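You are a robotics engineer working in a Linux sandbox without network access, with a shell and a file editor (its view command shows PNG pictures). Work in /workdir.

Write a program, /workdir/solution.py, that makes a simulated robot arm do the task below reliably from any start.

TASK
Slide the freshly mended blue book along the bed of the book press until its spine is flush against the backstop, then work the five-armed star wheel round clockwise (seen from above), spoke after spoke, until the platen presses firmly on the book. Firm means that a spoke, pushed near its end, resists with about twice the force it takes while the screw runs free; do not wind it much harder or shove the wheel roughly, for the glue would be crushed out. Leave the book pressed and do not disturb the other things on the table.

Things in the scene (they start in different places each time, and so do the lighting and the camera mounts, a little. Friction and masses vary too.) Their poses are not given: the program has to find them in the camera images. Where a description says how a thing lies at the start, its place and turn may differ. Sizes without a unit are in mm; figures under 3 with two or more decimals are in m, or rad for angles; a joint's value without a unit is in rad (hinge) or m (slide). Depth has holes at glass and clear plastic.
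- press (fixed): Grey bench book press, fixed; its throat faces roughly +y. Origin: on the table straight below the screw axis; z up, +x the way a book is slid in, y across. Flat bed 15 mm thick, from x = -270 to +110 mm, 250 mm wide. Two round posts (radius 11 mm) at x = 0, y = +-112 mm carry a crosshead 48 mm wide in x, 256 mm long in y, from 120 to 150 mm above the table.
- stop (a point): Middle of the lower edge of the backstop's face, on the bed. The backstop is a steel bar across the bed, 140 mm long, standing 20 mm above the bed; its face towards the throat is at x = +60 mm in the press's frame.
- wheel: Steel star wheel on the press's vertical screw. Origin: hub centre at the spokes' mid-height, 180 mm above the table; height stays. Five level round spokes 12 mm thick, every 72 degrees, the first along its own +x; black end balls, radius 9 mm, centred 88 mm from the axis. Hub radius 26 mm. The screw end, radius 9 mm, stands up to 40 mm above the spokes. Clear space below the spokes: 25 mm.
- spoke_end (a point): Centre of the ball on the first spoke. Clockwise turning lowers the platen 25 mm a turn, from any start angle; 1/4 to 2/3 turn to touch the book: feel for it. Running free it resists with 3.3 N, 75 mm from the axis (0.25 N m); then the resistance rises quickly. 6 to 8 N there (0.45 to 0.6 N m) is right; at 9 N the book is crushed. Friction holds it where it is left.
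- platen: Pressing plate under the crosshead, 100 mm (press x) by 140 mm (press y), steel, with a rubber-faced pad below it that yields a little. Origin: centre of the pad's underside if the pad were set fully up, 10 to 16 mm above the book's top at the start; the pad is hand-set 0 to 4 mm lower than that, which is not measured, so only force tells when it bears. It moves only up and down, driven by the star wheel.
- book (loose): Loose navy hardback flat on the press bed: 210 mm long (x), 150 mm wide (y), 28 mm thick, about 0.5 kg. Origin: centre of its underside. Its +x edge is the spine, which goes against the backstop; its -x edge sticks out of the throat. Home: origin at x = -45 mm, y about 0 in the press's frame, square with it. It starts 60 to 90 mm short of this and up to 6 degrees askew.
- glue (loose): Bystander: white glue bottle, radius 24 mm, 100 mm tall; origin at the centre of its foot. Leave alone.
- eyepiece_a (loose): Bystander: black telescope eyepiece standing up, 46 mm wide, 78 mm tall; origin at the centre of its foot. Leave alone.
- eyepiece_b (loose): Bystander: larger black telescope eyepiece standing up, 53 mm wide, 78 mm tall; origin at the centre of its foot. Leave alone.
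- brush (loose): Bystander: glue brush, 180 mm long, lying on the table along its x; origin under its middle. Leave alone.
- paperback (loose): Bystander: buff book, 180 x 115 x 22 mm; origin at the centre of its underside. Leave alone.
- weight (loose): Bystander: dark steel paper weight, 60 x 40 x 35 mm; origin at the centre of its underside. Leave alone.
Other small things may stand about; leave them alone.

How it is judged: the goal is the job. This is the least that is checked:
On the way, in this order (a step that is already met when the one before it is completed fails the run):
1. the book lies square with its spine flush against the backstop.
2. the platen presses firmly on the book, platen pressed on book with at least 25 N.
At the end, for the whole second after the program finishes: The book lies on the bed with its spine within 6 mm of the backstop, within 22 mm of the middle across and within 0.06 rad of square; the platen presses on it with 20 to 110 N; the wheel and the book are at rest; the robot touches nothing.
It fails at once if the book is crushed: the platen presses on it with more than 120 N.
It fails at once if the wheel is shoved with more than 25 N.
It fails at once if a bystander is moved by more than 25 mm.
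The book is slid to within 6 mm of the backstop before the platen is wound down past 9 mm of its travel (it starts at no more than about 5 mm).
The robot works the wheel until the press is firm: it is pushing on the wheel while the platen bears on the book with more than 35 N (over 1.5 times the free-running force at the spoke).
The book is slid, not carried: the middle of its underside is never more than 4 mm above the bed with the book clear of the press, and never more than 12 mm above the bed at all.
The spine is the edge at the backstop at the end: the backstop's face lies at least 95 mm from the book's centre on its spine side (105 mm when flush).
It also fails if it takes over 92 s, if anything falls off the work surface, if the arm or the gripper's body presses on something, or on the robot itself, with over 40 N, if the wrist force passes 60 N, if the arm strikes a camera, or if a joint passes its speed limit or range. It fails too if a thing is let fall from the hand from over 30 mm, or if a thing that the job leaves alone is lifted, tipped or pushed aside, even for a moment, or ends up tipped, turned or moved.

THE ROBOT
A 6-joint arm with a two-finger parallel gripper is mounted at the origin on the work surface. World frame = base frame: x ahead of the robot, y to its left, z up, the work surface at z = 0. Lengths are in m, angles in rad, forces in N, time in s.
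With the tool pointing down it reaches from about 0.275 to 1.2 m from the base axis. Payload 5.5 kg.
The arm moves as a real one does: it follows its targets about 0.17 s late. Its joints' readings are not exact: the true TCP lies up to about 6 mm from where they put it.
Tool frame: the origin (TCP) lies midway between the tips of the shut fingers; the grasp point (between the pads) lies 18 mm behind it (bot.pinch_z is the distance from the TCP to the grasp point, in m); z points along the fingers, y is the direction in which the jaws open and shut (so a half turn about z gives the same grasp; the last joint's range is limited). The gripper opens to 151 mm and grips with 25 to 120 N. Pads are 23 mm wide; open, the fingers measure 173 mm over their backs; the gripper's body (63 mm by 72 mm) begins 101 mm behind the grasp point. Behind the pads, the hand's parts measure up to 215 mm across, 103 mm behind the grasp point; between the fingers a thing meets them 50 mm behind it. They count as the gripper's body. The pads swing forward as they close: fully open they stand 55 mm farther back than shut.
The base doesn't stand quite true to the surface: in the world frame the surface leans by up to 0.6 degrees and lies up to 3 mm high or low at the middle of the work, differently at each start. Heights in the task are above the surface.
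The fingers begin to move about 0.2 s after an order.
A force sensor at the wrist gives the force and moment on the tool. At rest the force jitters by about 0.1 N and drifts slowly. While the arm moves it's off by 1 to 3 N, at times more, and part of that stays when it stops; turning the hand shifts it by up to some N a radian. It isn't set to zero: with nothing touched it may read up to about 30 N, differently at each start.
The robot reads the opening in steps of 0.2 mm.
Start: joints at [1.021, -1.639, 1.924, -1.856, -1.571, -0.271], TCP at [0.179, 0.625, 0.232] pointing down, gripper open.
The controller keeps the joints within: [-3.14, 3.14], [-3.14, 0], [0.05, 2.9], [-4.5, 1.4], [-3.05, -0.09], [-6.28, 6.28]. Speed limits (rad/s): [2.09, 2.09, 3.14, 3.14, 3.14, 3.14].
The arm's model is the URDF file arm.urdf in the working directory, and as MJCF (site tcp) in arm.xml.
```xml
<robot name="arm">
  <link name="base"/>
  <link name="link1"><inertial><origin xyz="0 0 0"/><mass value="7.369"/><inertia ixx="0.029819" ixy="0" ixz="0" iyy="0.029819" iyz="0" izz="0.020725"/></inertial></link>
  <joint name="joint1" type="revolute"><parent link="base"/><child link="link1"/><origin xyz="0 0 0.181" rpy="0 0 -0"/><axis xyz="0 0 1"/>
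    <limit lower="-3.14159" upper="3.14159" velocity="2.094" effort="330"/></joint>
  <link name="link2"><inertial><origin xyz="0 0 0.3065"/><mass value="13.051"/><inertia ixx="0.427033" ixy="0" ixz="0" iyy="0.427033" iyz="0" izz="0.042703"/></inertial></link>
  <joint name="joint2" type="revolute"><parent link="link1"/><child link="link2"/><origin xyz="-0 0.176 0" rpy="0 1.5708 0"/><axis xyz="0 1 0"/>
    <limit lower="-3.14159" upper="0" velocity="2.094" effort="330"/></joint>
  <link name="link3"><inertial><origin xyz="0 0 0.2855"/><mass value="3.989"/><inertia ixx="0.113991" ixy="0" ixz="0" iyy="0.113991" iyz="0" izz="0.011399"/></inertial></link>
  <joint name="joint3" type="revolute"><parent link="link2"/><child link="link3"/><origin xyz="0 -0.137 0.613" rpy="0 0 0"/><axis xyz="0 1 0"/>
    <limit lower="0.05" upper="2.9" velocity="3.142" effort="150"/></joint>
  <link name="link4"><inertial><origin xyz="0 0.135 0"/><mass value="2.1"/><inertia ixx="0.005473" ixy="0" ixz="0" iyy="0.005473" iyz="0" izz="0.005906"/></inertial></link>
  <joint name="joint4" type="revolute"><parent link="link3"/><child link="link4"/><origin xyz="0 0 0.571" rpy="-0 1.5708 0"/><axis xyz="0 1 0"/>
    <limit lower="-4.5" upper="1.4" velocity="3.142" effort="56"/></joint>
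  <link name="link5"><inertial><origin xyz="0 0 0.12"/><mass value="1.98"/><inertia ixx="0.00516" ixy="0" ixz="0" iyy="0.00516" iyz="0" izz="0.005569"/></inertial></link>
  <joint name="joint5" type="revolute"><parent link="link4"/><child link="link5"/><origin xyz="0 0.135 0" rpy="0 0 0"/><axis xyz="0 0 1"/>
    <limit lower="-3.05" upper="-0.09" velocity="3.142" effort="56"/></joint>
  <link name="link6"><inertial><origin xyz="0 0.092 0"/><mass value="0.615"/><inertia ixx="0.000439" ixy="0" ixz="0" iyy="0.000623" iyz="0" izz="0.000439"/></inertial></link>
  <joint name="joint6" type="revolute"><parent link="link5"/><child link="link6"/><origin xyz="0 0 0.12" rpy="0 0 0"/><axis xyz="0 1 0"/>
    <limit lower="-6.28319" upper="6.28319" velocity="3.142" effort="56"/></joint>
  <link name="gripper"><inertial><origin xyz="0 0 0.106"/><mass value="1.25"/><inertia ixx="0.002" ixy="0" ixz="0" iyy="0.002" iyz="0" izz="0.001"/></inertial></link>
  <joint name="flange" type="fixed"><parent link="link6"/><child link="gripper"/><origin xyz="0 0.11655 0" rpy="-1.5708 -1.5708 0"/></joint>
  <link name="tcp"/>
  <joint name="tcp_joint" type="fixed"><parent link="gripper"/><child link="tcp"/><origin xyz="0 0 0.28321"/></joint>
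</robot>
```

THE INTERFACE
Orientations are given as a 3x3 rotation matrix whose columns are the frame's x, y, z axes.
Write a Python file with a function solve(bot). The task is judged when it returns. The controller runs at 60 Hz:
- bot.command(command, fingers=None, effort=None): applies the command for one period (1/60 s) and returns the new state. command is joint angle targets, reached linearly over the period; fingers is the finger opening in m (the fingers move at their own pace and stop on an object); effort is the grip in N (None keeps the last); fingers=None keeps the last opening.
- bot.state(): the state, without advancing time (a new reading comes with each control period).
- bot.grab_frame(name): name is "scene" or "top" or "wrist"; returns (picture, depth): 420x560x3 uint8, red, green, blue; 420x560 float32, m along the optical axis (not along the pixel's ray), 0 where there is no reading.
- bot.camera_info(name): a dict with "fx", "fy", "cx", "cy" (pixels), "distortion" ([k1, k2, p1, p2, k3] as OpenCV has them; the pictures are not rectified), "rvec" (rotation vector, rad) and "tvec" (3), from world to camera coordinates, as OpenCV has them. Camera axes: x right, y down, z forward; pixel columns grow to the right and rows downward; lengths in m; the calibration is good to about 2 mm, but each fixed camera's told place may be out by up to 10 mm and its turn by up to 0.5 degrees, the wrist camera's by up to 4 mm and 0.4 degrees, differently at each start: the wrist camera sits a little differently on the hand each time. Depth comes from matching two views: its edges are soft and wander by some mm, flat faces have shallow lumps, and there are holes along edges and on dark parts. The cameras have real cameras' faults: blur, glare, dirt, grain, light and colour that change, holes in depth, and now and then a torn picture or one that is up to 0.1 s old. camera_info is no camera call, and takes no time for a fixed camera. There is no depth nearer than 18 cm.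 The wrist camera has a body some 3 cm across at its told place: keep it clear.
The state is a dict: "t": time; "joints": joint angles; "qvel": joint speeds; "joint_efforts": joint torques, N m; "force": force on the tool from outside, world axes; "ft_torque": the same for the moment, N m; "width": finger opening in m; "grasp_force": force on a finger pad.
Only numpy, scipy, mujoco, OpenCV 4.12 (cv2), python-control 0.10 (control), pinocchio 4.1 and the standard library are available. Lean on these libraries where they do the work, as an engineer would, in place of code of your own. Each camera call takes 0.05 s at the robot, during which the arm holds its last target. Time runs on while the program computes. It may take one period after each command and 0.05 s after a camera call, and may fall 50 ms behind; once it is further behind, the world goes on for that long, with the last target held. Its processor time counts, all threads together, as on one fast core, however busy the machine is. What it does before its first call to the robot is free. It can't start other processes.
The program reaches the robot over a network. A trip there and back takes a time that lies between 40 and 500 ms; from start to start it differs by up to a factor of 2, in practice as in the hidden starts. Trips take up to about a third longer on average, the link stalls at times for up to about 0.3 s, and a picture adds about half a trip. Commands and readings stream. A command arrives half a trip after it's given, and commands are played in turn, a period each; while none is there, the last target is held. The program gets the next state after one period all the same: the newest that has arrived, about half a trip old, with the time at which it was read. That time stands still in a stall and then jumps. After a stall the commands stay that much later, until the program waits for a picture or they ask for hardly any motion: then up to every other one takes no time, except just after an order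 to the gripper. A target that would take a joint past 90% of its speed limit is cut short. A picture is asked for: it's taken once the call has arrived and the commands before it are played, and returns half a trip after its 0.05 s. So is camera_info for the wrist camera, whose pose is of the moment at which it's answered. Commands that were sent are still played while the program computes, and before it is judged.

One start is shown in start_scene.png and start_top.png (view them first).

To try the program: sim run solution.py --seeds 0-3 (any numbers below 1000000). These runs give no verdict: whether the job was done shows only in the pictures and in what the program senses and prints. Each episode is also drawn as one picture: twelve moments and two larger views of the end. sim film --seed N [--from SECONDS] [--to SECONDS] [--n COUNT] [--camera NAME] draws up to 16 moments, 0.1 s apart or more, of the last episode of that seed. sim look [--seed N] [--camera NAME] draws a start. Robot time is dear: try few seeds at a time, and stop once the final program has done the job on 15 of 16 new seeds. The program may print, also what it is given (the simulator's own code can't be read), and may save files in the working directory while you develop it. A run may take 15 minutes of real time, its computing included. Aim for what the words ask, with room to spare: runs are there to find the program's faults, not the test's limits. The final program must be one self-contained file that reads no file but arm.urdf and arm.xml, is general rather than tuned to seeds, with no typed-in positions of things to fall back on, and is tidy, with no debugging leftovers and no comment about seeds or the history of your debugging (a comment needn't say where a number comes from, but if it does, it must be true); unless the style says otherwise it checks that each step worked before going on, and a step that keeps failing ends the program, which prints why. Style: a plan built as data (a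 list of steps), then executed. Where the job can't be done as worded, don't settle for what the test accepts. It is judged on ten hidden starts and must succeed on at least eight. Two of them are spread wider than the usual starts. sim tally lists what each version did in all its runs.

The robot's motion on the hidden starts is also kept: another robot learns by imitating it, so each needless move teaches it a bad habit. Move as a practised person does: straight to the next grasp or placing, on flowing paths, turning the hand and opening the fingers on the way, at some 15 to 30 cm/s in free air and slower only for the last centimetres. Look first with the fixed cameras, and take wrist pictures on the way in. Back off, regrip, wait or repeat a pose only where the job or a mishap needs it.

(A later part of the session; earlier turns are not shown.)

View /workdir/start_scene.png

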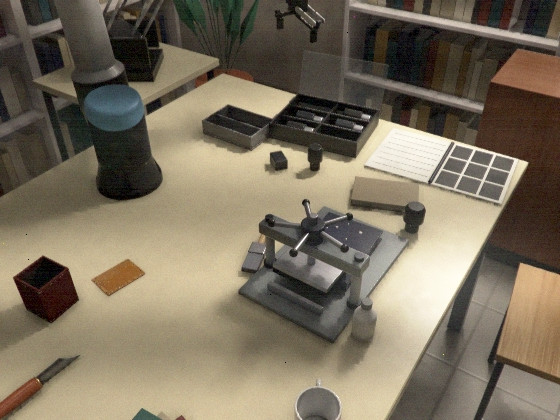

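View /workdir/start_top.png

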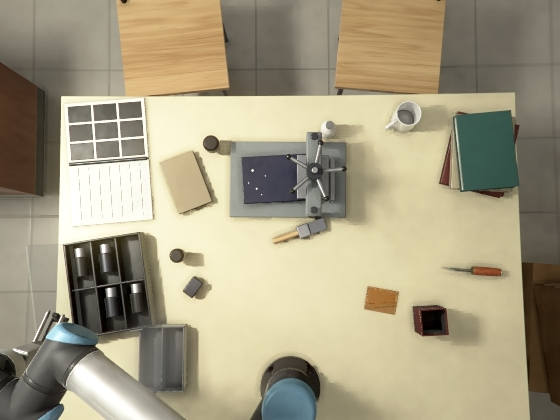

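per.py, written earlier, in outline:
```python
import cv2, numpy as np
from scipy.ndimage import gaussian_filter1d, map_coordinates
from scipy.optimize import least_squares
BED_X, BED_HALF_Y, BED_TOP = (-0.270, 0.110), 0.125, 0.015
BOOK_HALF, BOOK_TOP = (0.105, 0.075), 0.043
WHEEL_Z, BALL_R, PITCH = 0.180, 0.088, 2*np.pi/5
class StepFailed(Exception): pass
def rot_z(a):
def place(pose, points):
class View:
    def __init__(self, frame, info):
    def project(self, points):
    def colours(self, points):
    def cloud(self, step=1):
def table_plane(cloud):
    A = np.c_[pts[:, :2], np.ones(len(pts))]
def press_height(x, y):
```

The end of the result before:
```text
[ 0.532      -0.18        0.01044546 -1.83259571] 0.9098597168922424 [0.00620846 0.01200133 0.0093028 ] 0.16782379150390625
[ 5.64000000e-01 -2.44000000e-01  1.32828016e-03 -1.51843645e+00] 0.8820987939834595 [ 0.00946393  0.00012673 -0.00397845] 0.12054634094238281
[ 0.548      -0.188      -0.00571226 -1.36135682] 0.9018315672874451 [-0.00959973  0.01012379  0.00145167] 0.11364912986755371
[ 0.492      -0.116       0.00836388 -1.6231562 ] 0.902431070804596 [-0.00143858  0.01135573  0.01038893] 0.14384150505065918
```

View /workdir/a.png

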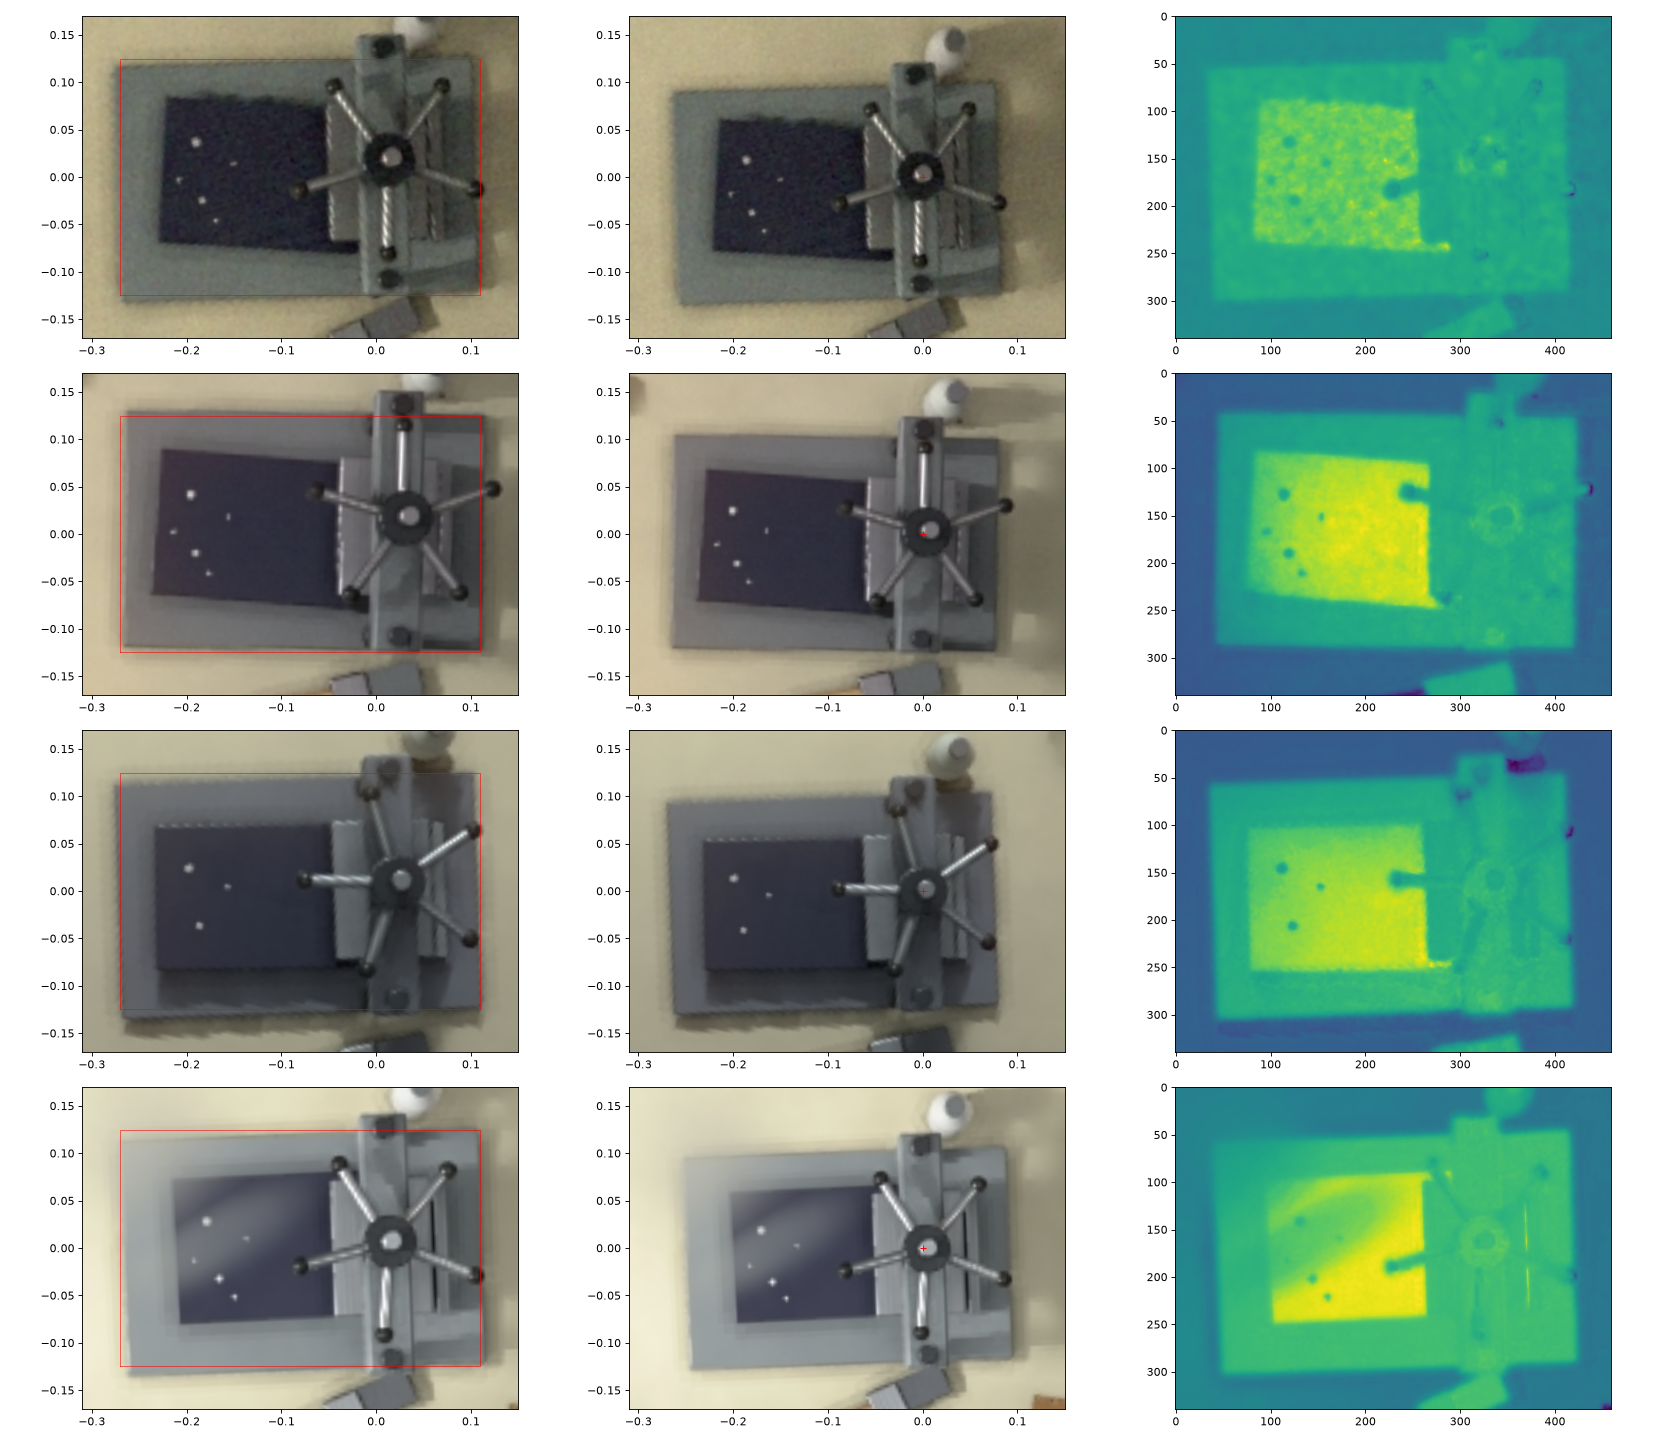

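```bash
cd /workdir; cat > mot.py <<'E'
import mujoco
from scipy.interpolate import BSpline
from scipy.spatial.transform import Rotation
DT=1/60
def tool_rotation(yaw):
    return rot_z(yaw) @ np.diag([-1.0, 1.0, -1.0])
class Arm:
    def __init__(self, bot):
        self.model = mujoco.MjModel.from_xml_path("arm.xml"); self.data = mujoco.MjData(self.model)
        self.bot=bot; self.state=bot.state(); self.q=self.state['joints'].copy()
        p,R=self.fk(self.q); self.pose=np.array([*p,np.arctan2(-R[1,0],-R[0,0])]); self.log=[]
    def fk(self,q):
        self.data.qpos[:]=q; mujoco.mj_kinematics(self.model,self.data)
        return self.data.site_xpos[0].copy(), self.data.site_xmat[0].reshape(3,3).copy()
    def send(self,pose,fingers=None):
        J=np.zeros((6,6)); Rg=tool_rotation(pose[3])
        for _ in range(2):
            p,R=self.fk(self.q); mujoco.mj_comPos(self.model,self.data); mujoco.mj_jacSite(self.model,self.data,J[:3],J[3:],0)
            self.q=self.q+np.linalg.solve(J,np.r_[pose[:3]-p,cv2.Rodrigues(Rg@R.T)[0].ravel()])
        self.pose=np.array(pose); self.state=self.bot.command(self.q,fingers); self.log.append((self.pose,self.state))
    def move(self,pts,T,fingers=None):
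        c=np.array([self.pose,*pts]); k=min(3,len(c)-1)
        sp=BSpline(np.r_[[0]*k,np.linspace(0,1,len(c)-k+1),[1]*k],c,k)
        for u in np.linspace(0,1,int(T*60))[1:]: self.send(sp(u**3*(10-15*u+6*u*u)),fingers)
    def hold(self,T):
        for _ in range(int(T*60)): self.send(self.pose)
E
cat per.py mot.py > probe2.py; cat >> probe2.py <<'E'
import pickle,time
def solve(bot):
    a=Arm(bot); out={}
    def g(k,n): out[k]=(bot.grab_frame(n),bot.camera_info(n)); out[k+'_s']=bot.state()
    g('top','top'); p,_,_=find_press(View(*out['top'])); out['p']=p
    P=lambda x,y,z:np.r_[place(p,[x,y,z]),p[3]]
    a.move([P(-.3,0,.24),P(-.265,0,.13)],3.5,.09); a.hold(.3); g('w1','wrist')
    a.move([P(-.2,0,.25),P(-.07,0,.25)],2,0.); a.hold(1); g('w2','wrist'); g('s2','scene')
    for T in (1.5,3):
      for sg in (1,-1):
        for u in np.linspace(0,1,int(T*60)):
            s=u**3*(10-15*u+6*u*u); th=np.pi-1.2*(s if sg>0 else 1-s); a.send(P(.07*np.cos(th),.07*np.sin(th),.25))
        a.hold(.6)
    out['log']=a.log
    pickle.dump(out,open('data/q_%d.pkl'%int(time.time()*1000),'wb'))
E
sim run probe2.py --seeds 4-5
cat > t2.py <<'E'
from per import *; import pickle,glob,time,matplotlib; matplotlib.use('Agg'); import matplotlib.pyplot as plt
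fig,a=plt.subplots(3,2,figsize=(18,20)); f2,b=plt.subplots(4,2,figsize=(18,14))
for i,f in enumerate(sorted(glob.glob('data/q_*.pkl'))):
    o=pickle.load(open(f,'rb'))
    a[0,i].imshow(o['w1'][0][0]); a[1,i].imshow(o['w2'][0][0]); 
    if i==0: a[2,0].imshow(o['s2'][0][0][30:300,130:450]); a[2,1].imshow(o['w1'][0][1],vmin=.15,vmax=.45,cmap='turbo')
    L=o['log']; t=[s['t'] for _,s in L]
    for j,k in enumerate(['force','ft_torque','width']):
        x=np.array([s[k] for _,s in L]); b[j,i].plot(t,x-x[0]); b[j,i].grid()
    b[3,i].plot(t,[p[:3] for p,_ in L])
fig.tight_layout(); fig.savefig('a.png',dpi=90); f2.tight_layout(); f2.savefig('b.png',dpi=90)
E
python3 t2.py
```

View /workdir/a.png

View /workdir/b.png

```text
seed 4: ran (20.34 s, 0.08 s of it while the program computed)
  peaks (forces smoothed over 0.04 s; joint_speed as a share of its limit): {'wrist_N': 1.01, 'joint_speed': 0.39}
seed 5: ran (20.2 s, 0.07 s of it while the program computed)
  peaks (forces smoothed over 0.04 s; joint_speed as a share of its limit): {'wrist_N': 3.17, 'joint_speed': 0.4}
seed 4 drawn, picture: /workdir/pics/film_6_4.png
seed 5 drawn, picture: /workdir/pics/film_6_5.png
2 run
```

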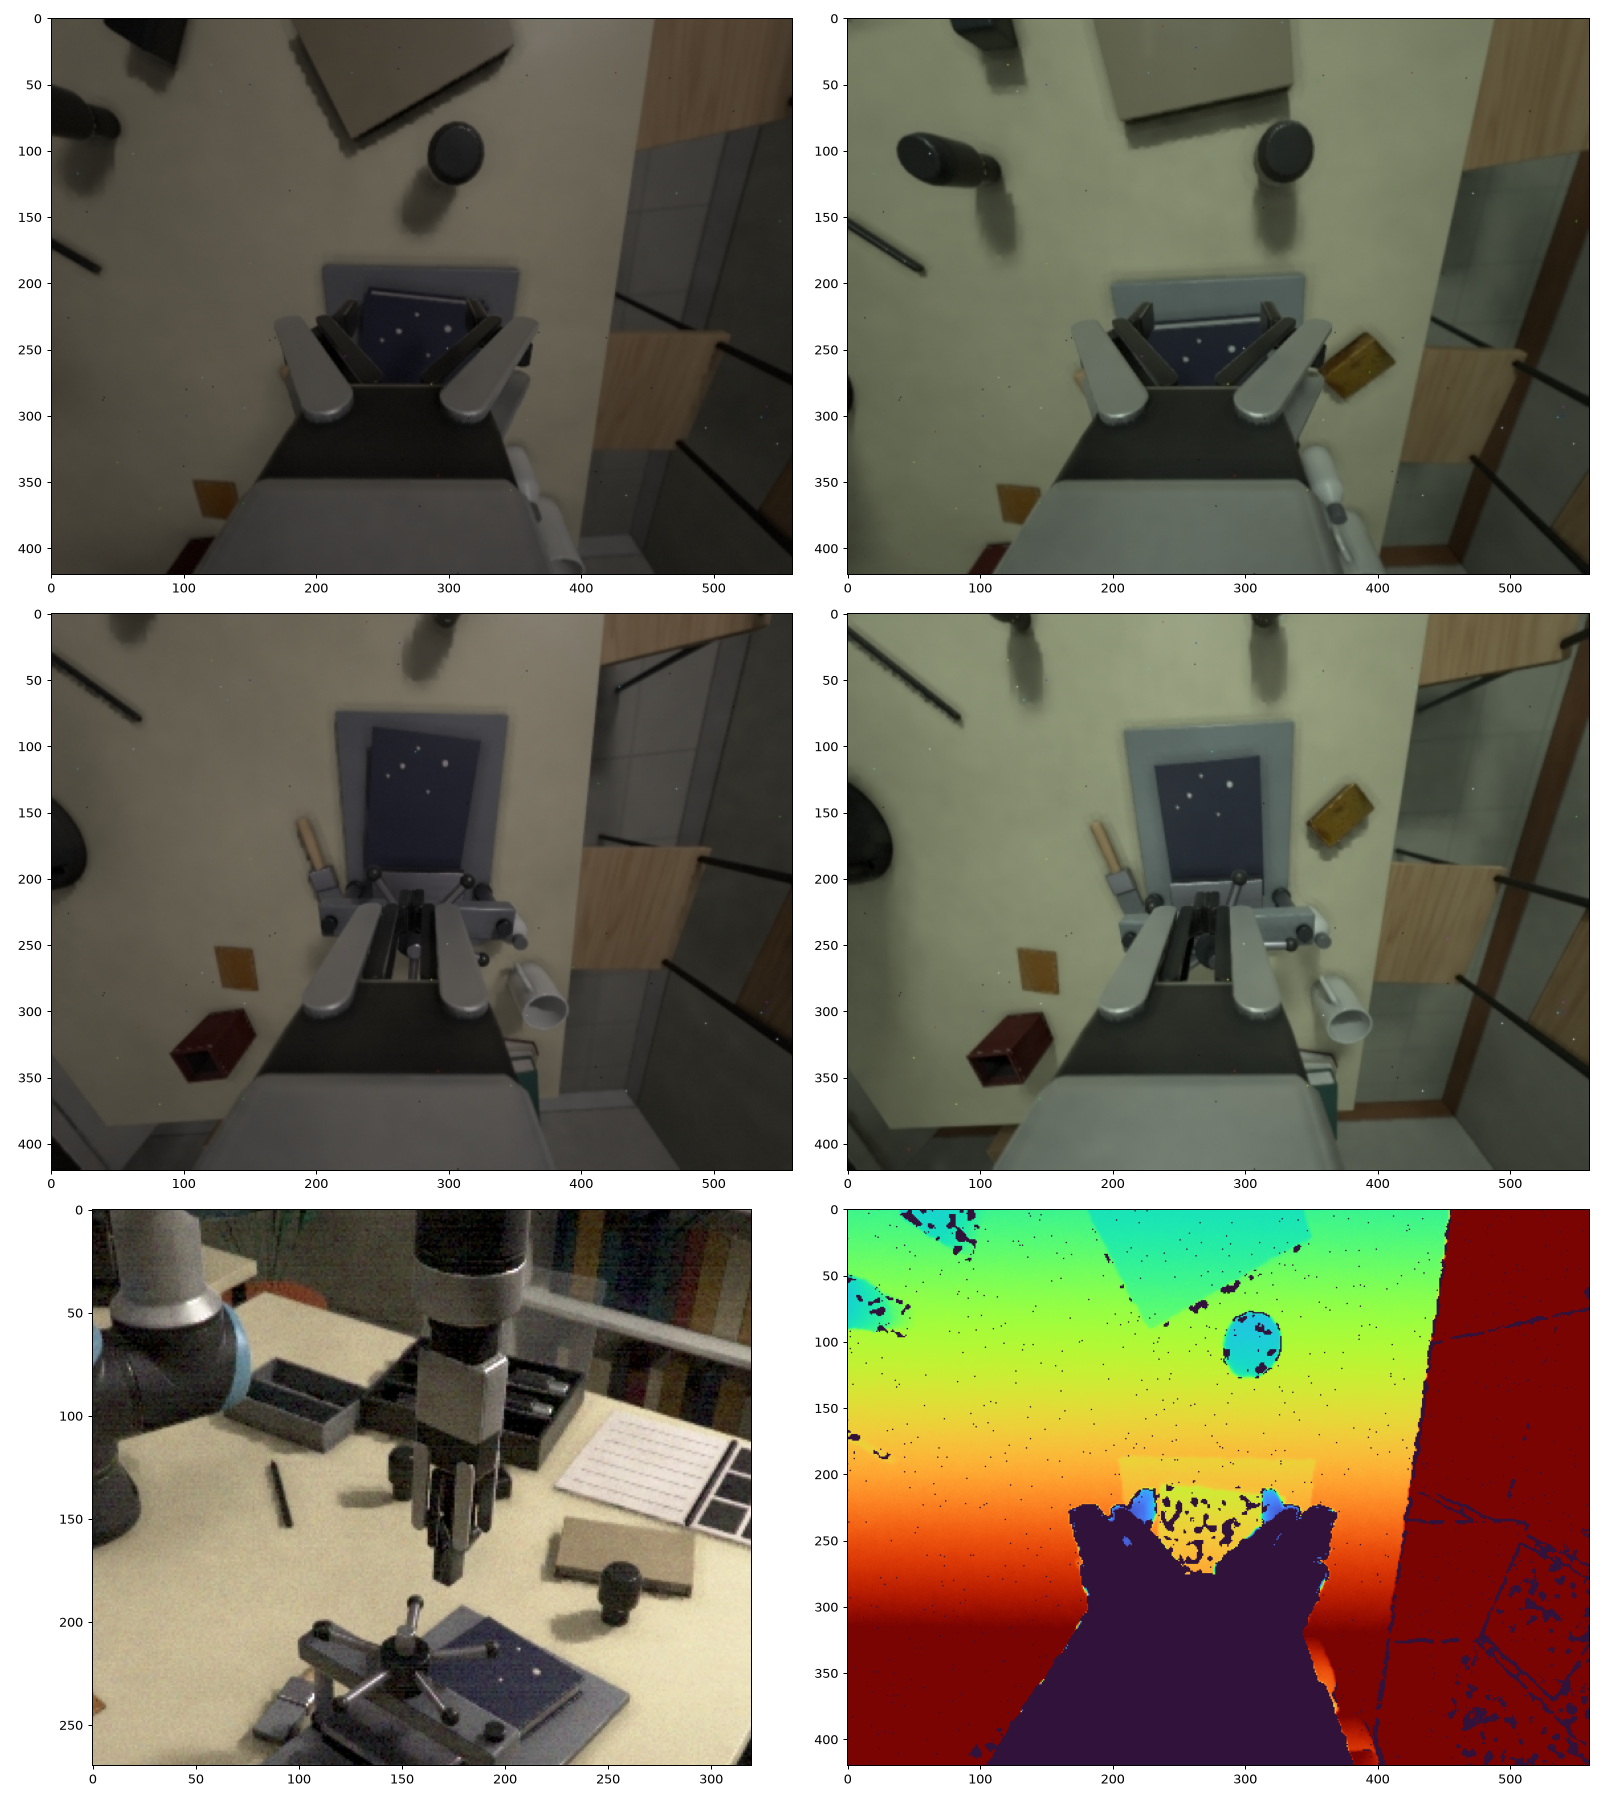

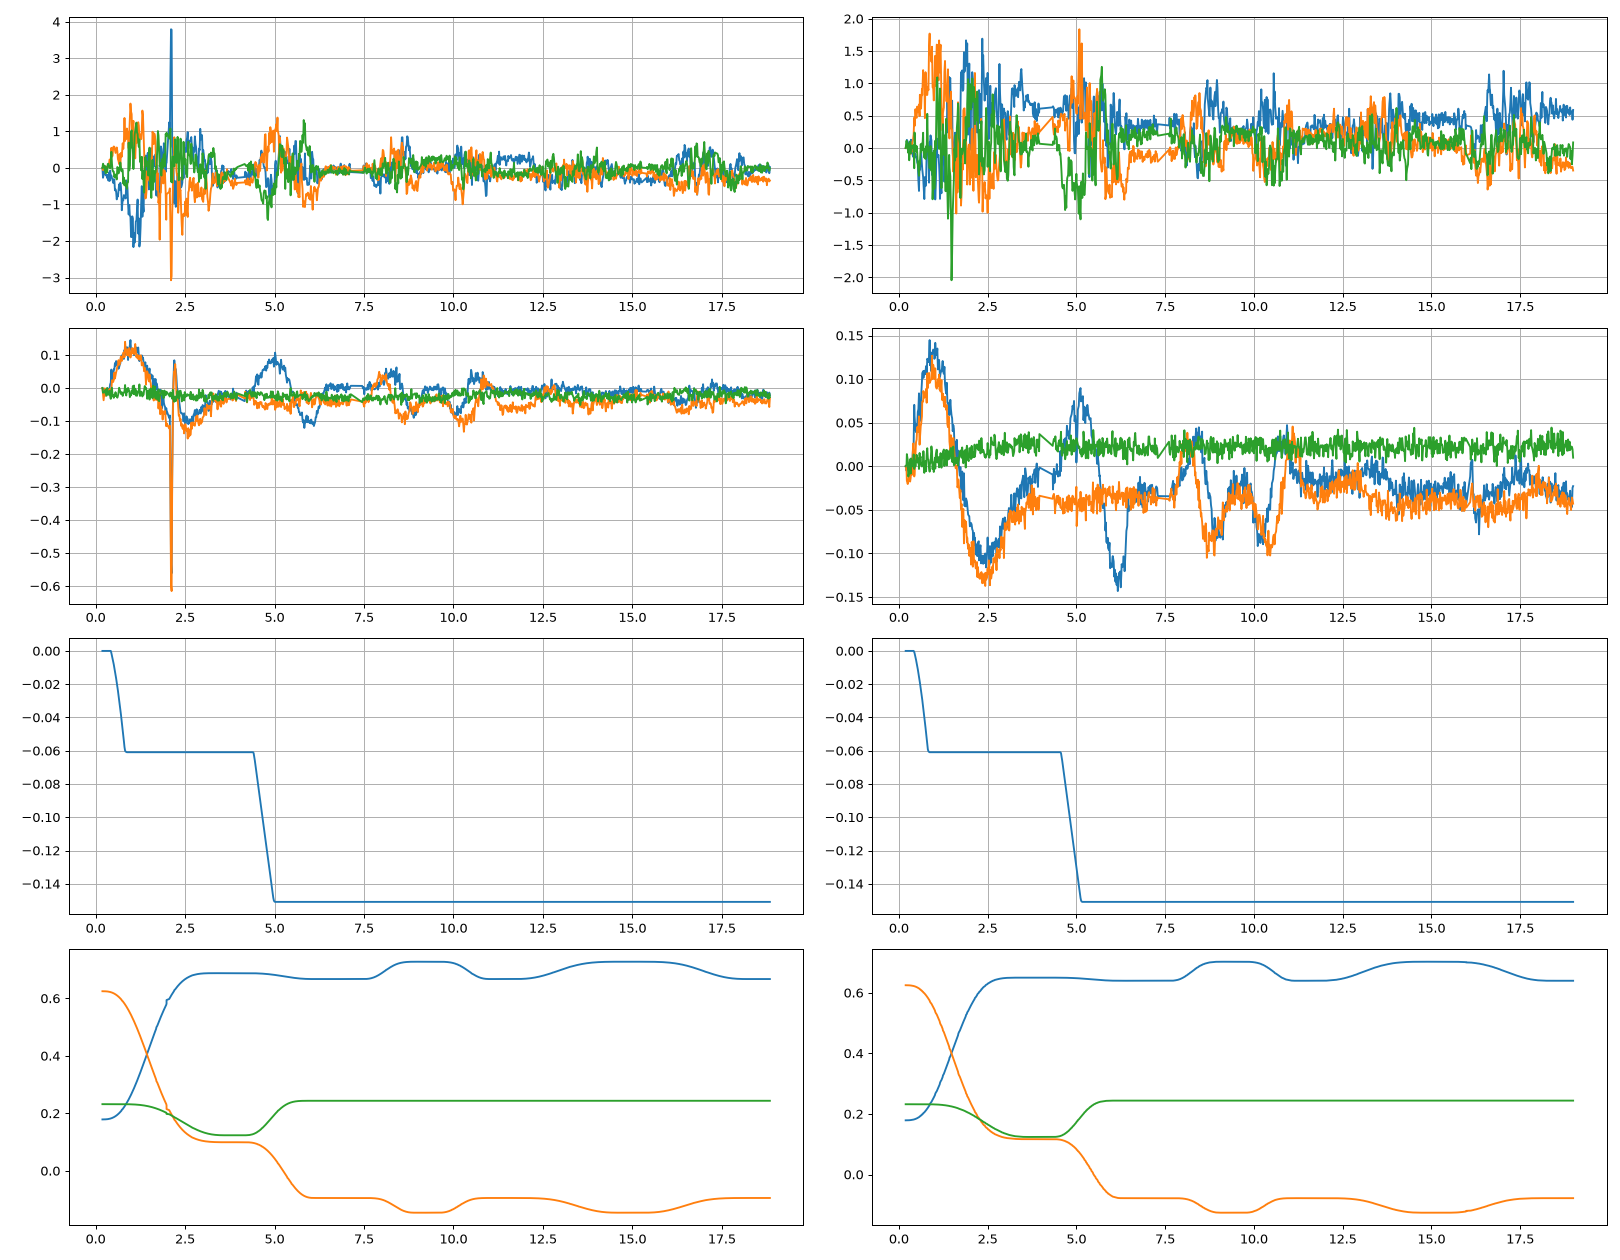

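```bash
cd /workdir; cat > solution.py <<'E'
"""Slide the book against the backstop of the press, then wind the star wheel until it is firm.

A pose is an array (x, y, z, yaw). The hand always points down; at the yaw of the press its jaws
open across the bed and its camera is on the throat side. The job is the list PLAN at the end.
"""
from collections import deque, namedtuple

import cv2
import mujoco
import numpy as np
from scipy.ndimage import gaussian_filter1d
from scipy.optimize import least_squares

cv2.setNumThreads(1)

# The press and the book, in the press's frame (m, rad, N m).
BED_REAR, BED_FRONT, BED_HALF_WIDTH, BED_TOP = -0.270, 0.110, 0.125, 0.015
BOOK_HALF_LENGTH, BOOK_HALF_WIDTH, BOOK_TOP = 0.105, 0.075, 0.043
BOOK_HOME_X = -0.045
WHEEL_Z, SPOKE_RADIUS, BALL_DISTANCE, PITCH = 0.180, 0.006, 0.088, 2 * np.pi / 5
FREE_TORQUE, FIRM_TORQUE, FIRM_RANGE = 0.25, 0.52, (0.45, 0.60)

# The hand.
DT = 1 / 60
PAD_HALF_WIDTH = 0.0115
TIP_HALF_DIAGONAL = 0.016     # of the roughly square cross-section of the shut fingertips
SENSOR_TO_TIP = 0.283
FINGER_LINK = 0.080           # radius of the arc on which the pads swing

# How the job is done.
FREE_SPEED, ACCELERATION = 0.28, 0.6
BUMP_FORCE = 15.0
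PUSH_OPENING, PUSH_TIP_Z, SEAT_FORCE = 0.080, 0.026, 8.0
WIND_RADIUS, WIND_TIP_Z, HOP_TIP_Z = 0.070, 0.167, 0.205
SPOKE_GAP = 0.20              # angle behind a spoke at which the fingertips come down
WHEEL_STIFFNESS = 2.0         # N m/rad
MAX_STROKES = 6


class StepFailed(Exception):
    """A step did not have the result it was meant to have."""


def require(condition, complaint):
    if not condition:
        raise StepFailed(complaint)


def wrap(angle, period=2 * np.pi):
    return (angle + period / 2) % period - period / 2


def rot_z(angle):
    c, s = np.cos(angle), np.sin(angle)
    return np.array([[c, -s, 0], [s, c, 0], [0, 0, 1.0]])


def place(frame, points):
    """Points given in a frame, expressed in that frame's parent."""
    return np.asarray(points) @ rot_z(frame[3]).T + frame[:3]


def compose(frame, pose):
    """A pose given in a frame, expressed in that frame's parent."""
    return np.r_[place(frame, pose[:3]), frame[3] + pose[3]]


def relative(frame, pose):
    """The inverse of compose: a pose as seen from the frame."""
    return np.r_[(pose[:3] - frame[:3]) @ rot_z(frame[3]), pose[3] - frame[3]]


# ---------------------------------------------------------------- seeing

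class View:
    """A picture with its depth and calibration. Rows from last_row on are hidden by the hand."""

    def __init__(self, frame, info, fingertip=None):
        self.image, self.depth = frame[0].astype(np.float32), frame[1]
        self.matrix = np.array([[info["fx"], 0, info["cx"]], [0, info["fy"], info["cy"]], [0, 0, 1]])
        self.distortion = np.asarray(info["distortion"], float)
        self.rotation = cv2.Rodrigues(np.asarray(info["rvec"], float))[0]
        self.shift = np.asarray(info["tvec"], float)
        self.eye = -self.shift @ self.rotation
        self.last_row = len(self.depth) if fingertip is None else self.project(fingertip)[1] - 6

    def project(self, points):
        local = points @ self.rotation.T + self.shift
        ray = local[..., :2] / local[..., 2:]
        r2 = (ray * ray).sum(-1, keepdims=True)
        k1, k2, _, _, k3 = self.distortion
        return ray * (1 + r2 * (k1 + r2 * (k2 + r2 * k3))) * self.matrix.diagonal()[:2] + self.matrix[:2, 2]

    def shows(self, points):
        pixel = self.project(points)
        return ((pixel > 2) & (pixel < [self.depth.shape[1] - 3, self.last_row])).all(-1)

    def colours(self, points):
        pixel = self.project(points).astype(np.float32)
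        sampled = cv2.remap(self.image, pixel.reshape(len(pixel), -1, 2), None, cv2.INTER_LINEAR,
                            borderMode=cv2.BORDER_REPLICATE)
        return sampled.reshape(*pixel.shape[:-1], 3) + 4.0

    def cloud(self, step):
        row, column = np.array(np.nonzero(self.depth[:int(self.last_row):step, ::step])) * step
        require(len(row) > 1000, "the picture has no depth")
        pixels = np.c_[column, row].astype(np.float32)[:, None]
        rays = cv2.undistortPoints(pixels, self.matrix, self.distortion)[:, 0]
        return (np.c_[rays, np.ones(len(rays))] * self.depth[row, column, None] - self.shift) @ self.rotation


def blueness(colours):
    """Rises from table to bed and from bed to book, and hardly changes in a shadow."""
    return np.log(2 * colours[..., 2] / (colours[..., 0] + colours[..., 1]))


def brightness(colours):
    return np.log(colours.mean(-1))


def table_plane(cloud):
    """Coefficients (a, b, c) of the table's surface z = a x + b y + c."""
    points = cloud[np.abs(cloud[:, 2]) < 0.05][::3]
    require(len(points) > 300, "the table is not in view")
    basis = np.c_[points[:, :2], np.ones(len(points))]
    plane = np.array([0, 0, np.median(points[:, 2])])
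    for band in (0.020, 0.012, 0.008, 0.006):
        near = np.abs(basis @ plane - points[:, 2]) < band
        plane = np.linalg.lstsq(basis[near], points[near, 2], rcond=None)[0]
    return plane


def press_relief(x, y):
    """Rough height of the press with the book in its throat: bed, book, platen, crosshead, hub."""
    height = np.zeros(x.shape, np.float32)
    height[(x > BED_REAR) & (x < BED_FRONT) & (abs(y) < BED_HALF_WIDTH)] = BED_TOP
    height[(x > -0.225) & (x < 0) & (abs(y) < BOOK_HALF_WIDTH)] = BOOK_TOP
    height[(abs(x) < 0.050) & (abs(y) < 0.070)] = 0.08
    height[(abs(x) < 0.024) & (abs(y) < 0.128)] = 0.15
    height[np.hypot(x, y) < 0.030] = 0.19
    return height


def find_press(view):
    """Rough pose of the press, by matching its relief to a height map of the arm's reach."""
    cloud = view.cloud(1)
    plane = table_plane(cloud[::3])
    height = cloud[:, 2] - cloud[:, :2] @ plane[:2] - plane[2]
    cell, corner, size, half = 0.008, np.array([0.0, -0.8]), (175, 200), 32
    index = np.floor((cloud[:, :2] - corner) / cell).astype(int)
    keep = ((index >= 0) & (index < size)).all(1) & (height > 0) & (height < 0.25)
    heights = np.zeros(size, np.float32)
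    np.maximum.at(heights, tuple(index[keep].T), height[keep].astype(np.float32))
    gx, gy = np.mgrid[-half:half + 1, -half:half + 1] * cell
    matches = []
    for yaw in np.radians(np.arange(-150, -29, 3)):
        c, s = np.cos(yaw), np.sin(yaw)
        scores = cv2.matchTemplate(heights, press_relief(c * gx + s * gy, c * gy - s * gx), cv2.TM_CCOEFF_NORMED)
        _, score, _, (j, i) = cv2.minMaxLoc(scores)
        matches.append((score, i, j, yaw))
    score, i, j, yaw = max(matches)
    require(score > 0.65, f"nothing on the table looks like the press (best match {score:.2f})")
    xy = corner + (np.array([i, j]) + half + 0.5) * cell
    return np.r_[xy, xy @ plane[:2] + plane[2], yaw]


def outline(rear, half_width, front):
    """Stations along the rear edge and the sides of a rectangle, with their outward normals."""
    across = np.linspace(-half_width + 0.012, half_width - 0.012, 20)
    along = np.linspace(rear + 0.012, front, 16)
    stations = [(rear, y, 0, -1, 0, 0) for y in across]
    stations += [(x, side * half_width, 0, 0, side, 0) for x in along for side in (-1, 1)]
    return np.hsplit(np.array(stations), 2)


def fit_outline(view, pose, stations, normals, feature, reach, name):
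    """Shift and turn a pose until its stations lie where the feature drops most steeply outwards."""
    tangents = np.cross([0, 0, 1], normals)
    for span in (reach, 0.010, 0.006):
        seen = view.shows(place(pose, stations))
        point, normal, tangent = stations[seen], normals[seen], tangents[seen]
        on_rear = normal[:, 0] != 0
        require(min(on_rear.sum(), (~on_rear).sum()) >= 4, f"too little of the {name} is in view")
        offsets = np.arange(-span, span, 0.0005)
        patch = (point[:, None, None] + offsets[:, None, None] * normal[:, None, None]
                 + np.linspace(-0.004, 0.004, 5)[:, None] * tangent[:, None, None])
        profile = feature(view.colours(place(pose, patch)).mean(2))
        found = offsets[gaussian_filter1d(profile, 3, order=1, mode="nearest").argmin(1)]
        jacobian = np.c_[normal[:, :2], np.cross(point, normal)[:, 2]]
        change = np.zeros(3)
        for loss in ("soft_l1", "cauchy"):
            fit = least_squares(lambda d: jacobian @ d - found, change, lambda d: jacobian.copy(),
                                loss=loss, f_scale=0.001, ftol=1e-4, gtol=None)
            change = fit.x
        pose = compose(pose, np.r_[change[:2], 0, change[2]])
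    agrees = np.abs(fit.fun) < 0.003
    require(min(agrees[on_rear].mean(), agrees[~on_rear].mean()) > 0.5, f"the {name}'s edges do not fit its shape")
    return pose


def fit_bed(view, press, reach):
    """Pose of the press, from the silhouette of its bed."""
    stations, normals = outline(BED_REAR, BED_HALF_WIDTH, -0.060)
    eye = relative(press, np.r_[view.eye, 0])[:3]
    faces_away = ((eye - stations) * normals).sum(1) < 0
    stations[:, 2] = BED_TOP * faces_away
    return fit_outline(view, press, stations, normals, blueness, reach, "bed")


def fit_book(view, press, guess):
    """Pose of the book in the press's frame, from the edges of its top cover."""
    stations, normals = outline(-BOOK_HALF_LENGTH, BOOK_HALF_WIDTH, -0.075 - guess[0])
    stations[:, 2] = BOOK_TOP
    book = fit_outline(view, compose(press, guess), stations, normals,
                       lambda colours: blueness(colours) - 0.4 * brightness(colours), 0.030, "book")
    return relative(press, book)


def level_with_table(view, press):
    """The pose of the press with its height taken from the depth of the table round the throat."""
    cloud = view.cloud(3)
    throat = place(press, [BED_REAR + 0.08, 0, 0])
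    local = (cloud - press[:3]) @ rot_z(press[3])
    off_bed = (local[:, 0] < BED_REAR - 0.03) | (np.abs(local[:, 1]) > BED_HALF_WIDTH + 0.03)
    plane = table_plane(cloud[off_bed & (np.linalg.norm(cloud - throat, axis=1) < 0.30)])
    return np.r_[press[:2], throat[:2] @ plane[:2] + plane[2], press[3]]


def find_spoke(view, press):
    """Angle of a spoke in the press's frame: five bright rods that end in dark balls."""
    angles = np.linspace(0, PITCH, 72, endpoint=False)
    turns = np.array([[rot_z(angle + k * PITCH).T for k in range(5)] for angle in angles])

    def light(x, y):
        points = np.stack(np.broadcast_arrays(x, y, WHEEL_Z), -1)
        sampled = view.colours(place(press, points.reshape(-1, 3) @ turns))
        return brightness(sampled).reshape(len(angles), 5, *points.shape[:-1])

    radii = np.linspace(0.036, 0.072, 8)[:, None]
    rods = light(radii, np.array([-0.002, 0, 0.002])).mean(-1) - light(radii, np.array([-0.009, 0.009])).mean(-1)
    ring = np.linspace(0, 2 * np.pi, 8, endpoint=False)
    balls = (light(BALL_DISTANCE + 0.015 * np.cos(ring), 0.015 * np.sin(ring))
             - light(BALL_DISTANCE + 0.005 * np.cos(ring), 0.005 * np.sin(ring)))
    score = gaussian_filter1d(rods.mean((1, 2)) + balls.mean((1, 2)), 1.5, mode="wrap")
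    best = angles[score.argmax()]
    rival = score[np.abs(wrap(angles - best, PITCH)) > 0.2].max()
    require(score.max() > max(0.2, 1.5 * rival), "the spokes cannot be made out")
    return best


# ---------------------------------------------------------------- moving and feeling

Waypoint = namedtuple("Waypoint", "pose speed blend", defaults=(FREE_SPEED, 0.0))


class Path:
    """Straight legs with rounded corners. A waypoint's speed limits the leg that leads to it."""
    SCALE = np.array([1, 1, 1, 0.15])     # length that a unit of each coordinate counts for

    def __init__(self, start, waypoints):
        corners = np.array([start] + [w.pose for w in waypoints])
        legs = np.diff(corners, axis=0)
        lengths = np.linalg.norm(legs * self.SCALE, axis=1) + 1e-9
        poses, limits = [start], [waypoints[0].speed]
        t = np.linspace(0, 1, 25)[1:, None]
        for i, waypoint in enumerate(waypoints):
            corner = entry = leave = corners[i + 1]
            if waypoint.blend:
                entry = corner - legs[i] * min(waypoint.blend / lengths[i], 1 - waypoints[i - 1].blend / lengths[i])
                leave = corner + legs[i + 1] * min(waypoint.blend / lengths[i + 1], 1)
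            poses += list(poses[-1] + t * (entry - poses[-1]))
            poses += list((1 - t) ** 2 * entry + 2 * t * (1 - t) * corner + t ** 2 * leave)
            limits += [waypoint.speed] * (2 * len(t))
        poses, limits = np.array(poses), np.array(limits)
        moved = np.r_[True, np.linalg.norm(np.diff(poses, axis=0) * self.SCALE, axis=1) > 1e-7]
        self.poses, self.limits = poses[moved], limits[moved]
        steps = np.linalg.norm(np.diff(self.poses, axis=0) * self.SCALE, axis=1)
        self.distances = np.r_[0, np.cumsum(steps)]
        self.length = self.distances[-1]

    def pose(self, distance):
        return np.array([np.interp(distance, self.distances, column) for column in self.poses.T])

    def speed(self, distance):
        """The fastest speed from which every later limit, and the stop at the end, can be met."""
        ahead = self.distances >= distance
        room = self.distances[ahead] - distance
        squared = np.min(self.limits[ahead] ** 2 + 2 * ACCELERATION * room)
        return np.sqrt(min(squared, self.limits[ahead][0] ** 2, 2 * ACCELERATION * room[-1]))


class Arm:
    """Streams hand poses to the robot and keeps the latest readings."""

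    def __init__(self, bot):
        self.bot = bot
        self.model = mujoco.MjModel.from_xml_path("arm.xml")
        self.data = mujoco.MjData(self.model)
        self.state = bot.state()
        self.joints = np.array(self.state["joints"])
        self.target = self.reading()
        self.wrenches = deque([np.r_[self.state["force"], self.state["ft_torque"]]], maxlen=12)
        self.tare()

    def tool(self, joints):
        self.data.qpos[:] = joints
        mujoco.mj_kinematics(self.model, self.data)
        return self.data.site_xpos[0].copy(), self.data.site_xmat[0].reshape(3, 3).copy()

    def reading(self):
        """Where the hand was when the latest state was read."""
        position, rotation = self.tool(self.state["joints"])
        return np.r_[position, np.arctan2(-rotation[1, 0], -rotation[0, 0])]

    def send(self, pose, fingers=None):
        wanted = rot_z(pose[3]) @ np.diag([-1.0, 1.0, -1.0])
        jacobian = np.zeros((6, 6))
        for _ in range(2):
            position, rotation = self.tool(self.joints)
            mujoco.mj_comPos(self.model, self.data)
            mujoco.mj_jacSite(self.model, self.data, jacobian[:3], jacobian[3:], 0)
            error = np.r_[pose[:3] - position, cv2.Rodrigues(wanted @ rotation.T)[0].ravel()]
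            self.joints = self.joints + np.linalg.solve(jacobian, error)
        self.target = pose
        self.state = self.bot.command(self.joints, fingers)
        self.wrenches.append(np.r_[self.state["force"], self.state["ft_torque"]])

    def tare(self):
        self.zero = np.mean(list(self.wrenches)[-6:], axis=0)

    def wrench(self):
        return np.median(list(self.wrenches)[-5:], axis=0) - self.zero

    def tip_force(self):
        """Level force on the fingertips, from the wrist's moment: it is much steadier than its force."""
        moment = self.wrench()[3:]
        return np.array([-moment[1], moment[0], 0]) / (SENSOR_TO_TIP - 0.013)

    def follow(self, waypoints, fingers=None, governor=None):
        """Run along a path. governor() may cap the speed, or return None to stop; True if it stopped."""
        path, distance, speed = Path(self.target, waypoints), 0.0, 0.0
        while distance < path.length:
            cap = governor() if governor else FREE_SPEED
            if cap is None:
                return True
            speed = min(speed + ACCELERATION * DT, path.speed(distance), cap)
            distance = min(distance + speed * DT, path.length)
            self.send(path.pose(distance), fingers)
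            require(np.linalg.norm(self.wrench()[:3]) < 45, "the hand ran into something")
        return False

    def settle(self, tolerance=0.0007):
        """Hold the target until the arm has caught up with it."""
        for _ in range(90):
            self.send(self.target)
            if np.linalg.norm((self.reading() - self.target) * Path.SCALE) < tolerance:
                return

    def look(self, camera):
        frame, info = self.bot.grab_frame(camera), self.bot.camera_info(camera)
        tip = place(self.target, [-PAD_HALF_WIDTH, 0, 0]) if camera == "wrist" else None
        return View(frame, info, tip)


# ---------------------------------------------------------------- the job

class Job:
    """What is known of the scene, and the steps that act on it."""

    def __init__(self, bot):
        self.arm = Arm(bot)
        self.press = self.book = self.spoke = None

    def at(self, x, y, z, yaw=0.0):
        return compose(self.press, np.array([x, y, z, yaw]))

    def survey(self):
        view = self.arm.look("top")
        self.press = fit_bed(view, find_press(view), 0.022)
        self.book = fit_book(view, self.press, np.array([BOOK_HOME_X - 0.075, 0, 0, 0]))
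        self.spoke = np.pi + wrap(find_spoke(view, self.press) - np.pi - PITCH / 2, PITCH) + PITCH / 2

    def behind_book(self, book, gap, tip_z):
        """Hand pose with the parted fingers square behind the book's rear edge."""
        tips_drawn_back = FINGER_LINK - np.sqrt(FINGER_LINK ** 2 - (PUSH_OPENING / 2) ** 2)
        offset = np.array([-BOOK_HALF_LENGTH - PAD_HALF_WIDTH - gap, 0, tip_z - tips_drawn_back, 0])
        return compose(self.press, compose(book, offset))

    def reach_book(self):
        over = self.behind_book(self.book, 0.0, 0.14)
        high = np.r_[over[:2] + 0.15 * (self.arm.target[:2] - over[:2]), self.press[2] + 0.20, over[3]]
        self.arm.follow([Waypoint(high, blend=0.08), Waypoint(over)], PUSH_OPENING)
        self.arm.settle()
        self.arm.tare()

    def sight_bed(self):
        view = self.arm.look("wrist")
        press = fit_bed(view, level_with_table(view, self.press), 0.035)
        self.press = press

    def slide_book(self):
        arm, home = self.arm, np.array([BOOK_HOME_X, 0, 0, 0])
        forward = rot_z(self.press[3])[:, 0]
        seated = self.behind_book(home, 0.0, PUSH_TIP_Z)

        def governor():
            if -arm.tip_force() @ forward > SEAT_FORCE:
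                return None
            return FREE_SPEED

        stopped = arm.follow([Waypoint(self.behind_book(self.book, 0.020, BOOK_TOP + 0.02), 0.20, 0.01),
                              Waypoint(self.behind_book(self.book, 0.020, PUSH_TIP_Z), 0.10, 0.012),
                              Waypoint(self.behind_book(self.book, -0.003, PUSH_TIP_Z), 0.04),
                              Waypoint(self.behind_book(home, 0.010, PUSH_TIP_Z), 0.07),
                              Waypoint(self.behind_book(home, -0.015, PUSH_TIP_Z), 0.006)], governor=governor)
        short = (seated - arm.target)[:3] @ forward
        print("short", short)
        require(stopped, "the backstop was not felt")

    def at_spoke(self, angle, tip_z):
        """Hand pose with a corner of the shut fingertips against a spoke that stands at this angle."""
        corner = rot_z(angle) @ [WIND_RADIUS, SPOKE_RADIUS, tip_z]
        middle = self.spoke - PITCH / 2 - 0.08
        centre = corner + rot_z(middle) @ [0, TIP_HALF_DIAGONAL, 0]
        return self.at(*centre, wrap(middle + np.pi / 4, np.pi / 2))

    def reach_wheel(self):
        arm = self.arm
        clear = compose(arm.target, np.array([-0.012, 0, 0.010, 0]))
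        arm.follow([Waypoint(clear, 0.10, 0.008), Waypoint(clear + [0, 0, 0.03, 0])][:2])
        over = self.at_spoke(self.spoke + SPOKE_GAP, HOP_TIP_Z + 0.01)
        arm.follow([Waypoint(np.r_[clear[:2], over[2], clear[3]], blend=0.06), Waypoint(over)], 0.0)
        arm.settle()

    def inspect_book(self):
        view = self.arm.look("wrist")
        press = fit_bed(view, level_with_table(view, self.press), 0.015)
        self.book = fit_book(view, press, np.array([BOOK_HOME_X, 0, 0, 0]))
        print("book", self.book, relative(self.press, press))
        self.press = press

    def wheel_torque(self):
        """Torque with which the wheel resists being turned clockwise."""
        lever = self.arm.reading()[:3] - self.press[:3]
        return np.cross(lever, self.arm.tip_force())[2] + self.arm.wrench()[5]

    def wind(self):
        arm = self.arm
        arm.tare()

        def governor():
            return None if self.wheel_torque() > FIRM_TORQUE - 0.04 else FREE_SPEED

        start, end = self.spoke + SPOKE_GAP, self.spoke - PITCH
        for stroke in range(MAX_STROKES):
            route = []
            if stroke:
                route = [Waypoint(self.at_spoke(end + 0.10, WIND_TIP_Z), blend=0.004),
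                         Waypoint(self.at_spoke(end + 0.25, HOP_TIP_Z), blend=0.015),
                         Waypoint(self.at_spoke(start, HOP_TIP_Z), blend=0.015)]
            route += [Waypoint(self.at_spoke(start, WIND_TIP_Z), 0.12)]
            arm.follow(route)
            route = [Waypoint(self.at_spoke(a, WIND_TIP_Z), 0.02) for a in np.linspace(start, end, 30)[1:]]
            if arm.follow(route, governor=governor):
                for _ in range(60):
                    arm.send(arm.target)
                print("torque", self.wheel_torque(), stroke)
                return
        raise StepFailed("the wheel never became firm")

    def let_go(self):
        arm = self.arm
        here = relative(self.press, arm.target)
        back = compose(self.press, np.r_[rot_z(0.12) @ here[:3], here[3]])
        arm.follow([Waypoint(back, 0.05, 0.004), Waypoint(back + [0, 0, 0.07, 0])])
        arm.settle()


Step = namedtuple("Step", "name action")
PLAN = [Step(f.__name__, f) for f in (Job.survey, Job.reach_book, Job.sight_bed, Job.slide_book, Job.reach_wheel, Job.inspect_book, Job.wind, Job.let_go)]


def solve(bot):
    job = Job(bot)
    for step in PLAN:
        try:
            step.action(job)
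        except StepFailed as failure:
            print(f"Stopped: could not {step.name}: {failure}")
            return
E
cat > tail.py <<'E'

# ---- development logging
import pickle, time
_solve=solve; _Job=Job; _J=[]
_init=Job.__init__
def _i(self,bot): _init(self,bot); _J.append(self)
Job.__init__=_i
class _Spy:
    def __init__(s,b): s.b=b; s.log=[]; s.frames=[]
    def state(s): return s.b.state()
    def command(s,q,f=None,effort=None):
        st=s.b.command(q,f,effort); j=_J[0]; s.log.append((j.arm.target,st,j.press,j.arm.zero)); return st
    def grab_frame(s,n):
        s.f=s.b.grab_frame(n); return s.f
    def camera_info(s,n):
        c=s.b.camera_info(n); j=_J[0]; s.frames.append((n,s.f,c,j.arm.target,j.press,j.book,s.b.state())); return c
def solve(bot):
    s=_Spy(bot)
    try: _solve(s)
    finally:
        fn='data/r_%d.pkl'%int(time.time()*1000); print(fn)
        pickle.dump(dict(log=s.log,frames=s.frames,spoke=_J[0].spoke),open(fn,'wb'))
E
cat > t3.py <<'E'
from solution import *; import pickle,glob,time
np.set_printoptions(precision=4,suppress=True)
for f in sorted(glob.glob('data/[pq]_*.pkl')):
    o=pickle.load(open(f,'rb'))
    for fr in (o['top'] if 'p_' in f else [o['top']]):
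        t=time.time(); v=View(*fr); p=fit_bed(v,find_press(v),.022); b=fit_book(v,p,np.array([-.12,0,0,0])); s=find_spoke(v,p)
        print(p,b,round(np.degrees(s)),round(time.time()-t,3))
    if 'q_' in f:
        for k,(x,z) in (('w1',(-.265,.13)),('w2',(-.07,.25))):
            t=time.time(); v=View(*o[k],place(o['p'],[x-.0115,0,z]))
            try:
                p2=fit_bed(v,level_with_table(v,p),.035); print('   ',k,p2,time.time()-t); print('      ',fit_book(v,p2,b))
            except StepFailed as e: print(k,e)
E
python3 t3.py
```

```text
[ 0.5351 -0.1766  0.0106 -1.8054] [-0.1153  0.0003  0.     -0.0824] 52 0.184
[ 0.5317 -0.1759  0.0103 -1.8067] [-0.1154  0.0037  0.     -0.0808] 53 0.174
Traceback (most recent call last):
  File "/workdir/t3.py", line 6, in <module>
    t=time.time(); v=View(*fr); p=fit_bed(v,find_press(v),.022); b=fit_book(v,p,np.array([-.12,0,0,0])); s=find_spoke(v,p)
                                  ~~~~~~~^^^^^^^^^^^^^^^^^^^^^^
  File "/workdir/solution.py", line 207, in fit_bed
    return fit_outline(view, press, stations, normals, blueness, reach, "bed")
  File "/workdir/solution.py", line 197, in fit_outline
    require(min(agrees[on_rear].mean(), agrees[~on_rear].mean()) > 0.5, f"the {name}'s edges do not fit its shape")
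    ~~~~~~~^^^^^^^^^^^^^^^^^^^^^^^^^^^^^^^^^^^^^^^^^^^^^^^^^^^^^^^^^^^^^^^^^^^^^^^^^^^^^^^^^^^^^^^^^^^^^^^^^^^^^^^^
  File "/workdir/solution.py", line 46, in require
    raise StepFailed(complaint)
solution.StepFailed: the bed's edges do not fit its shape
```

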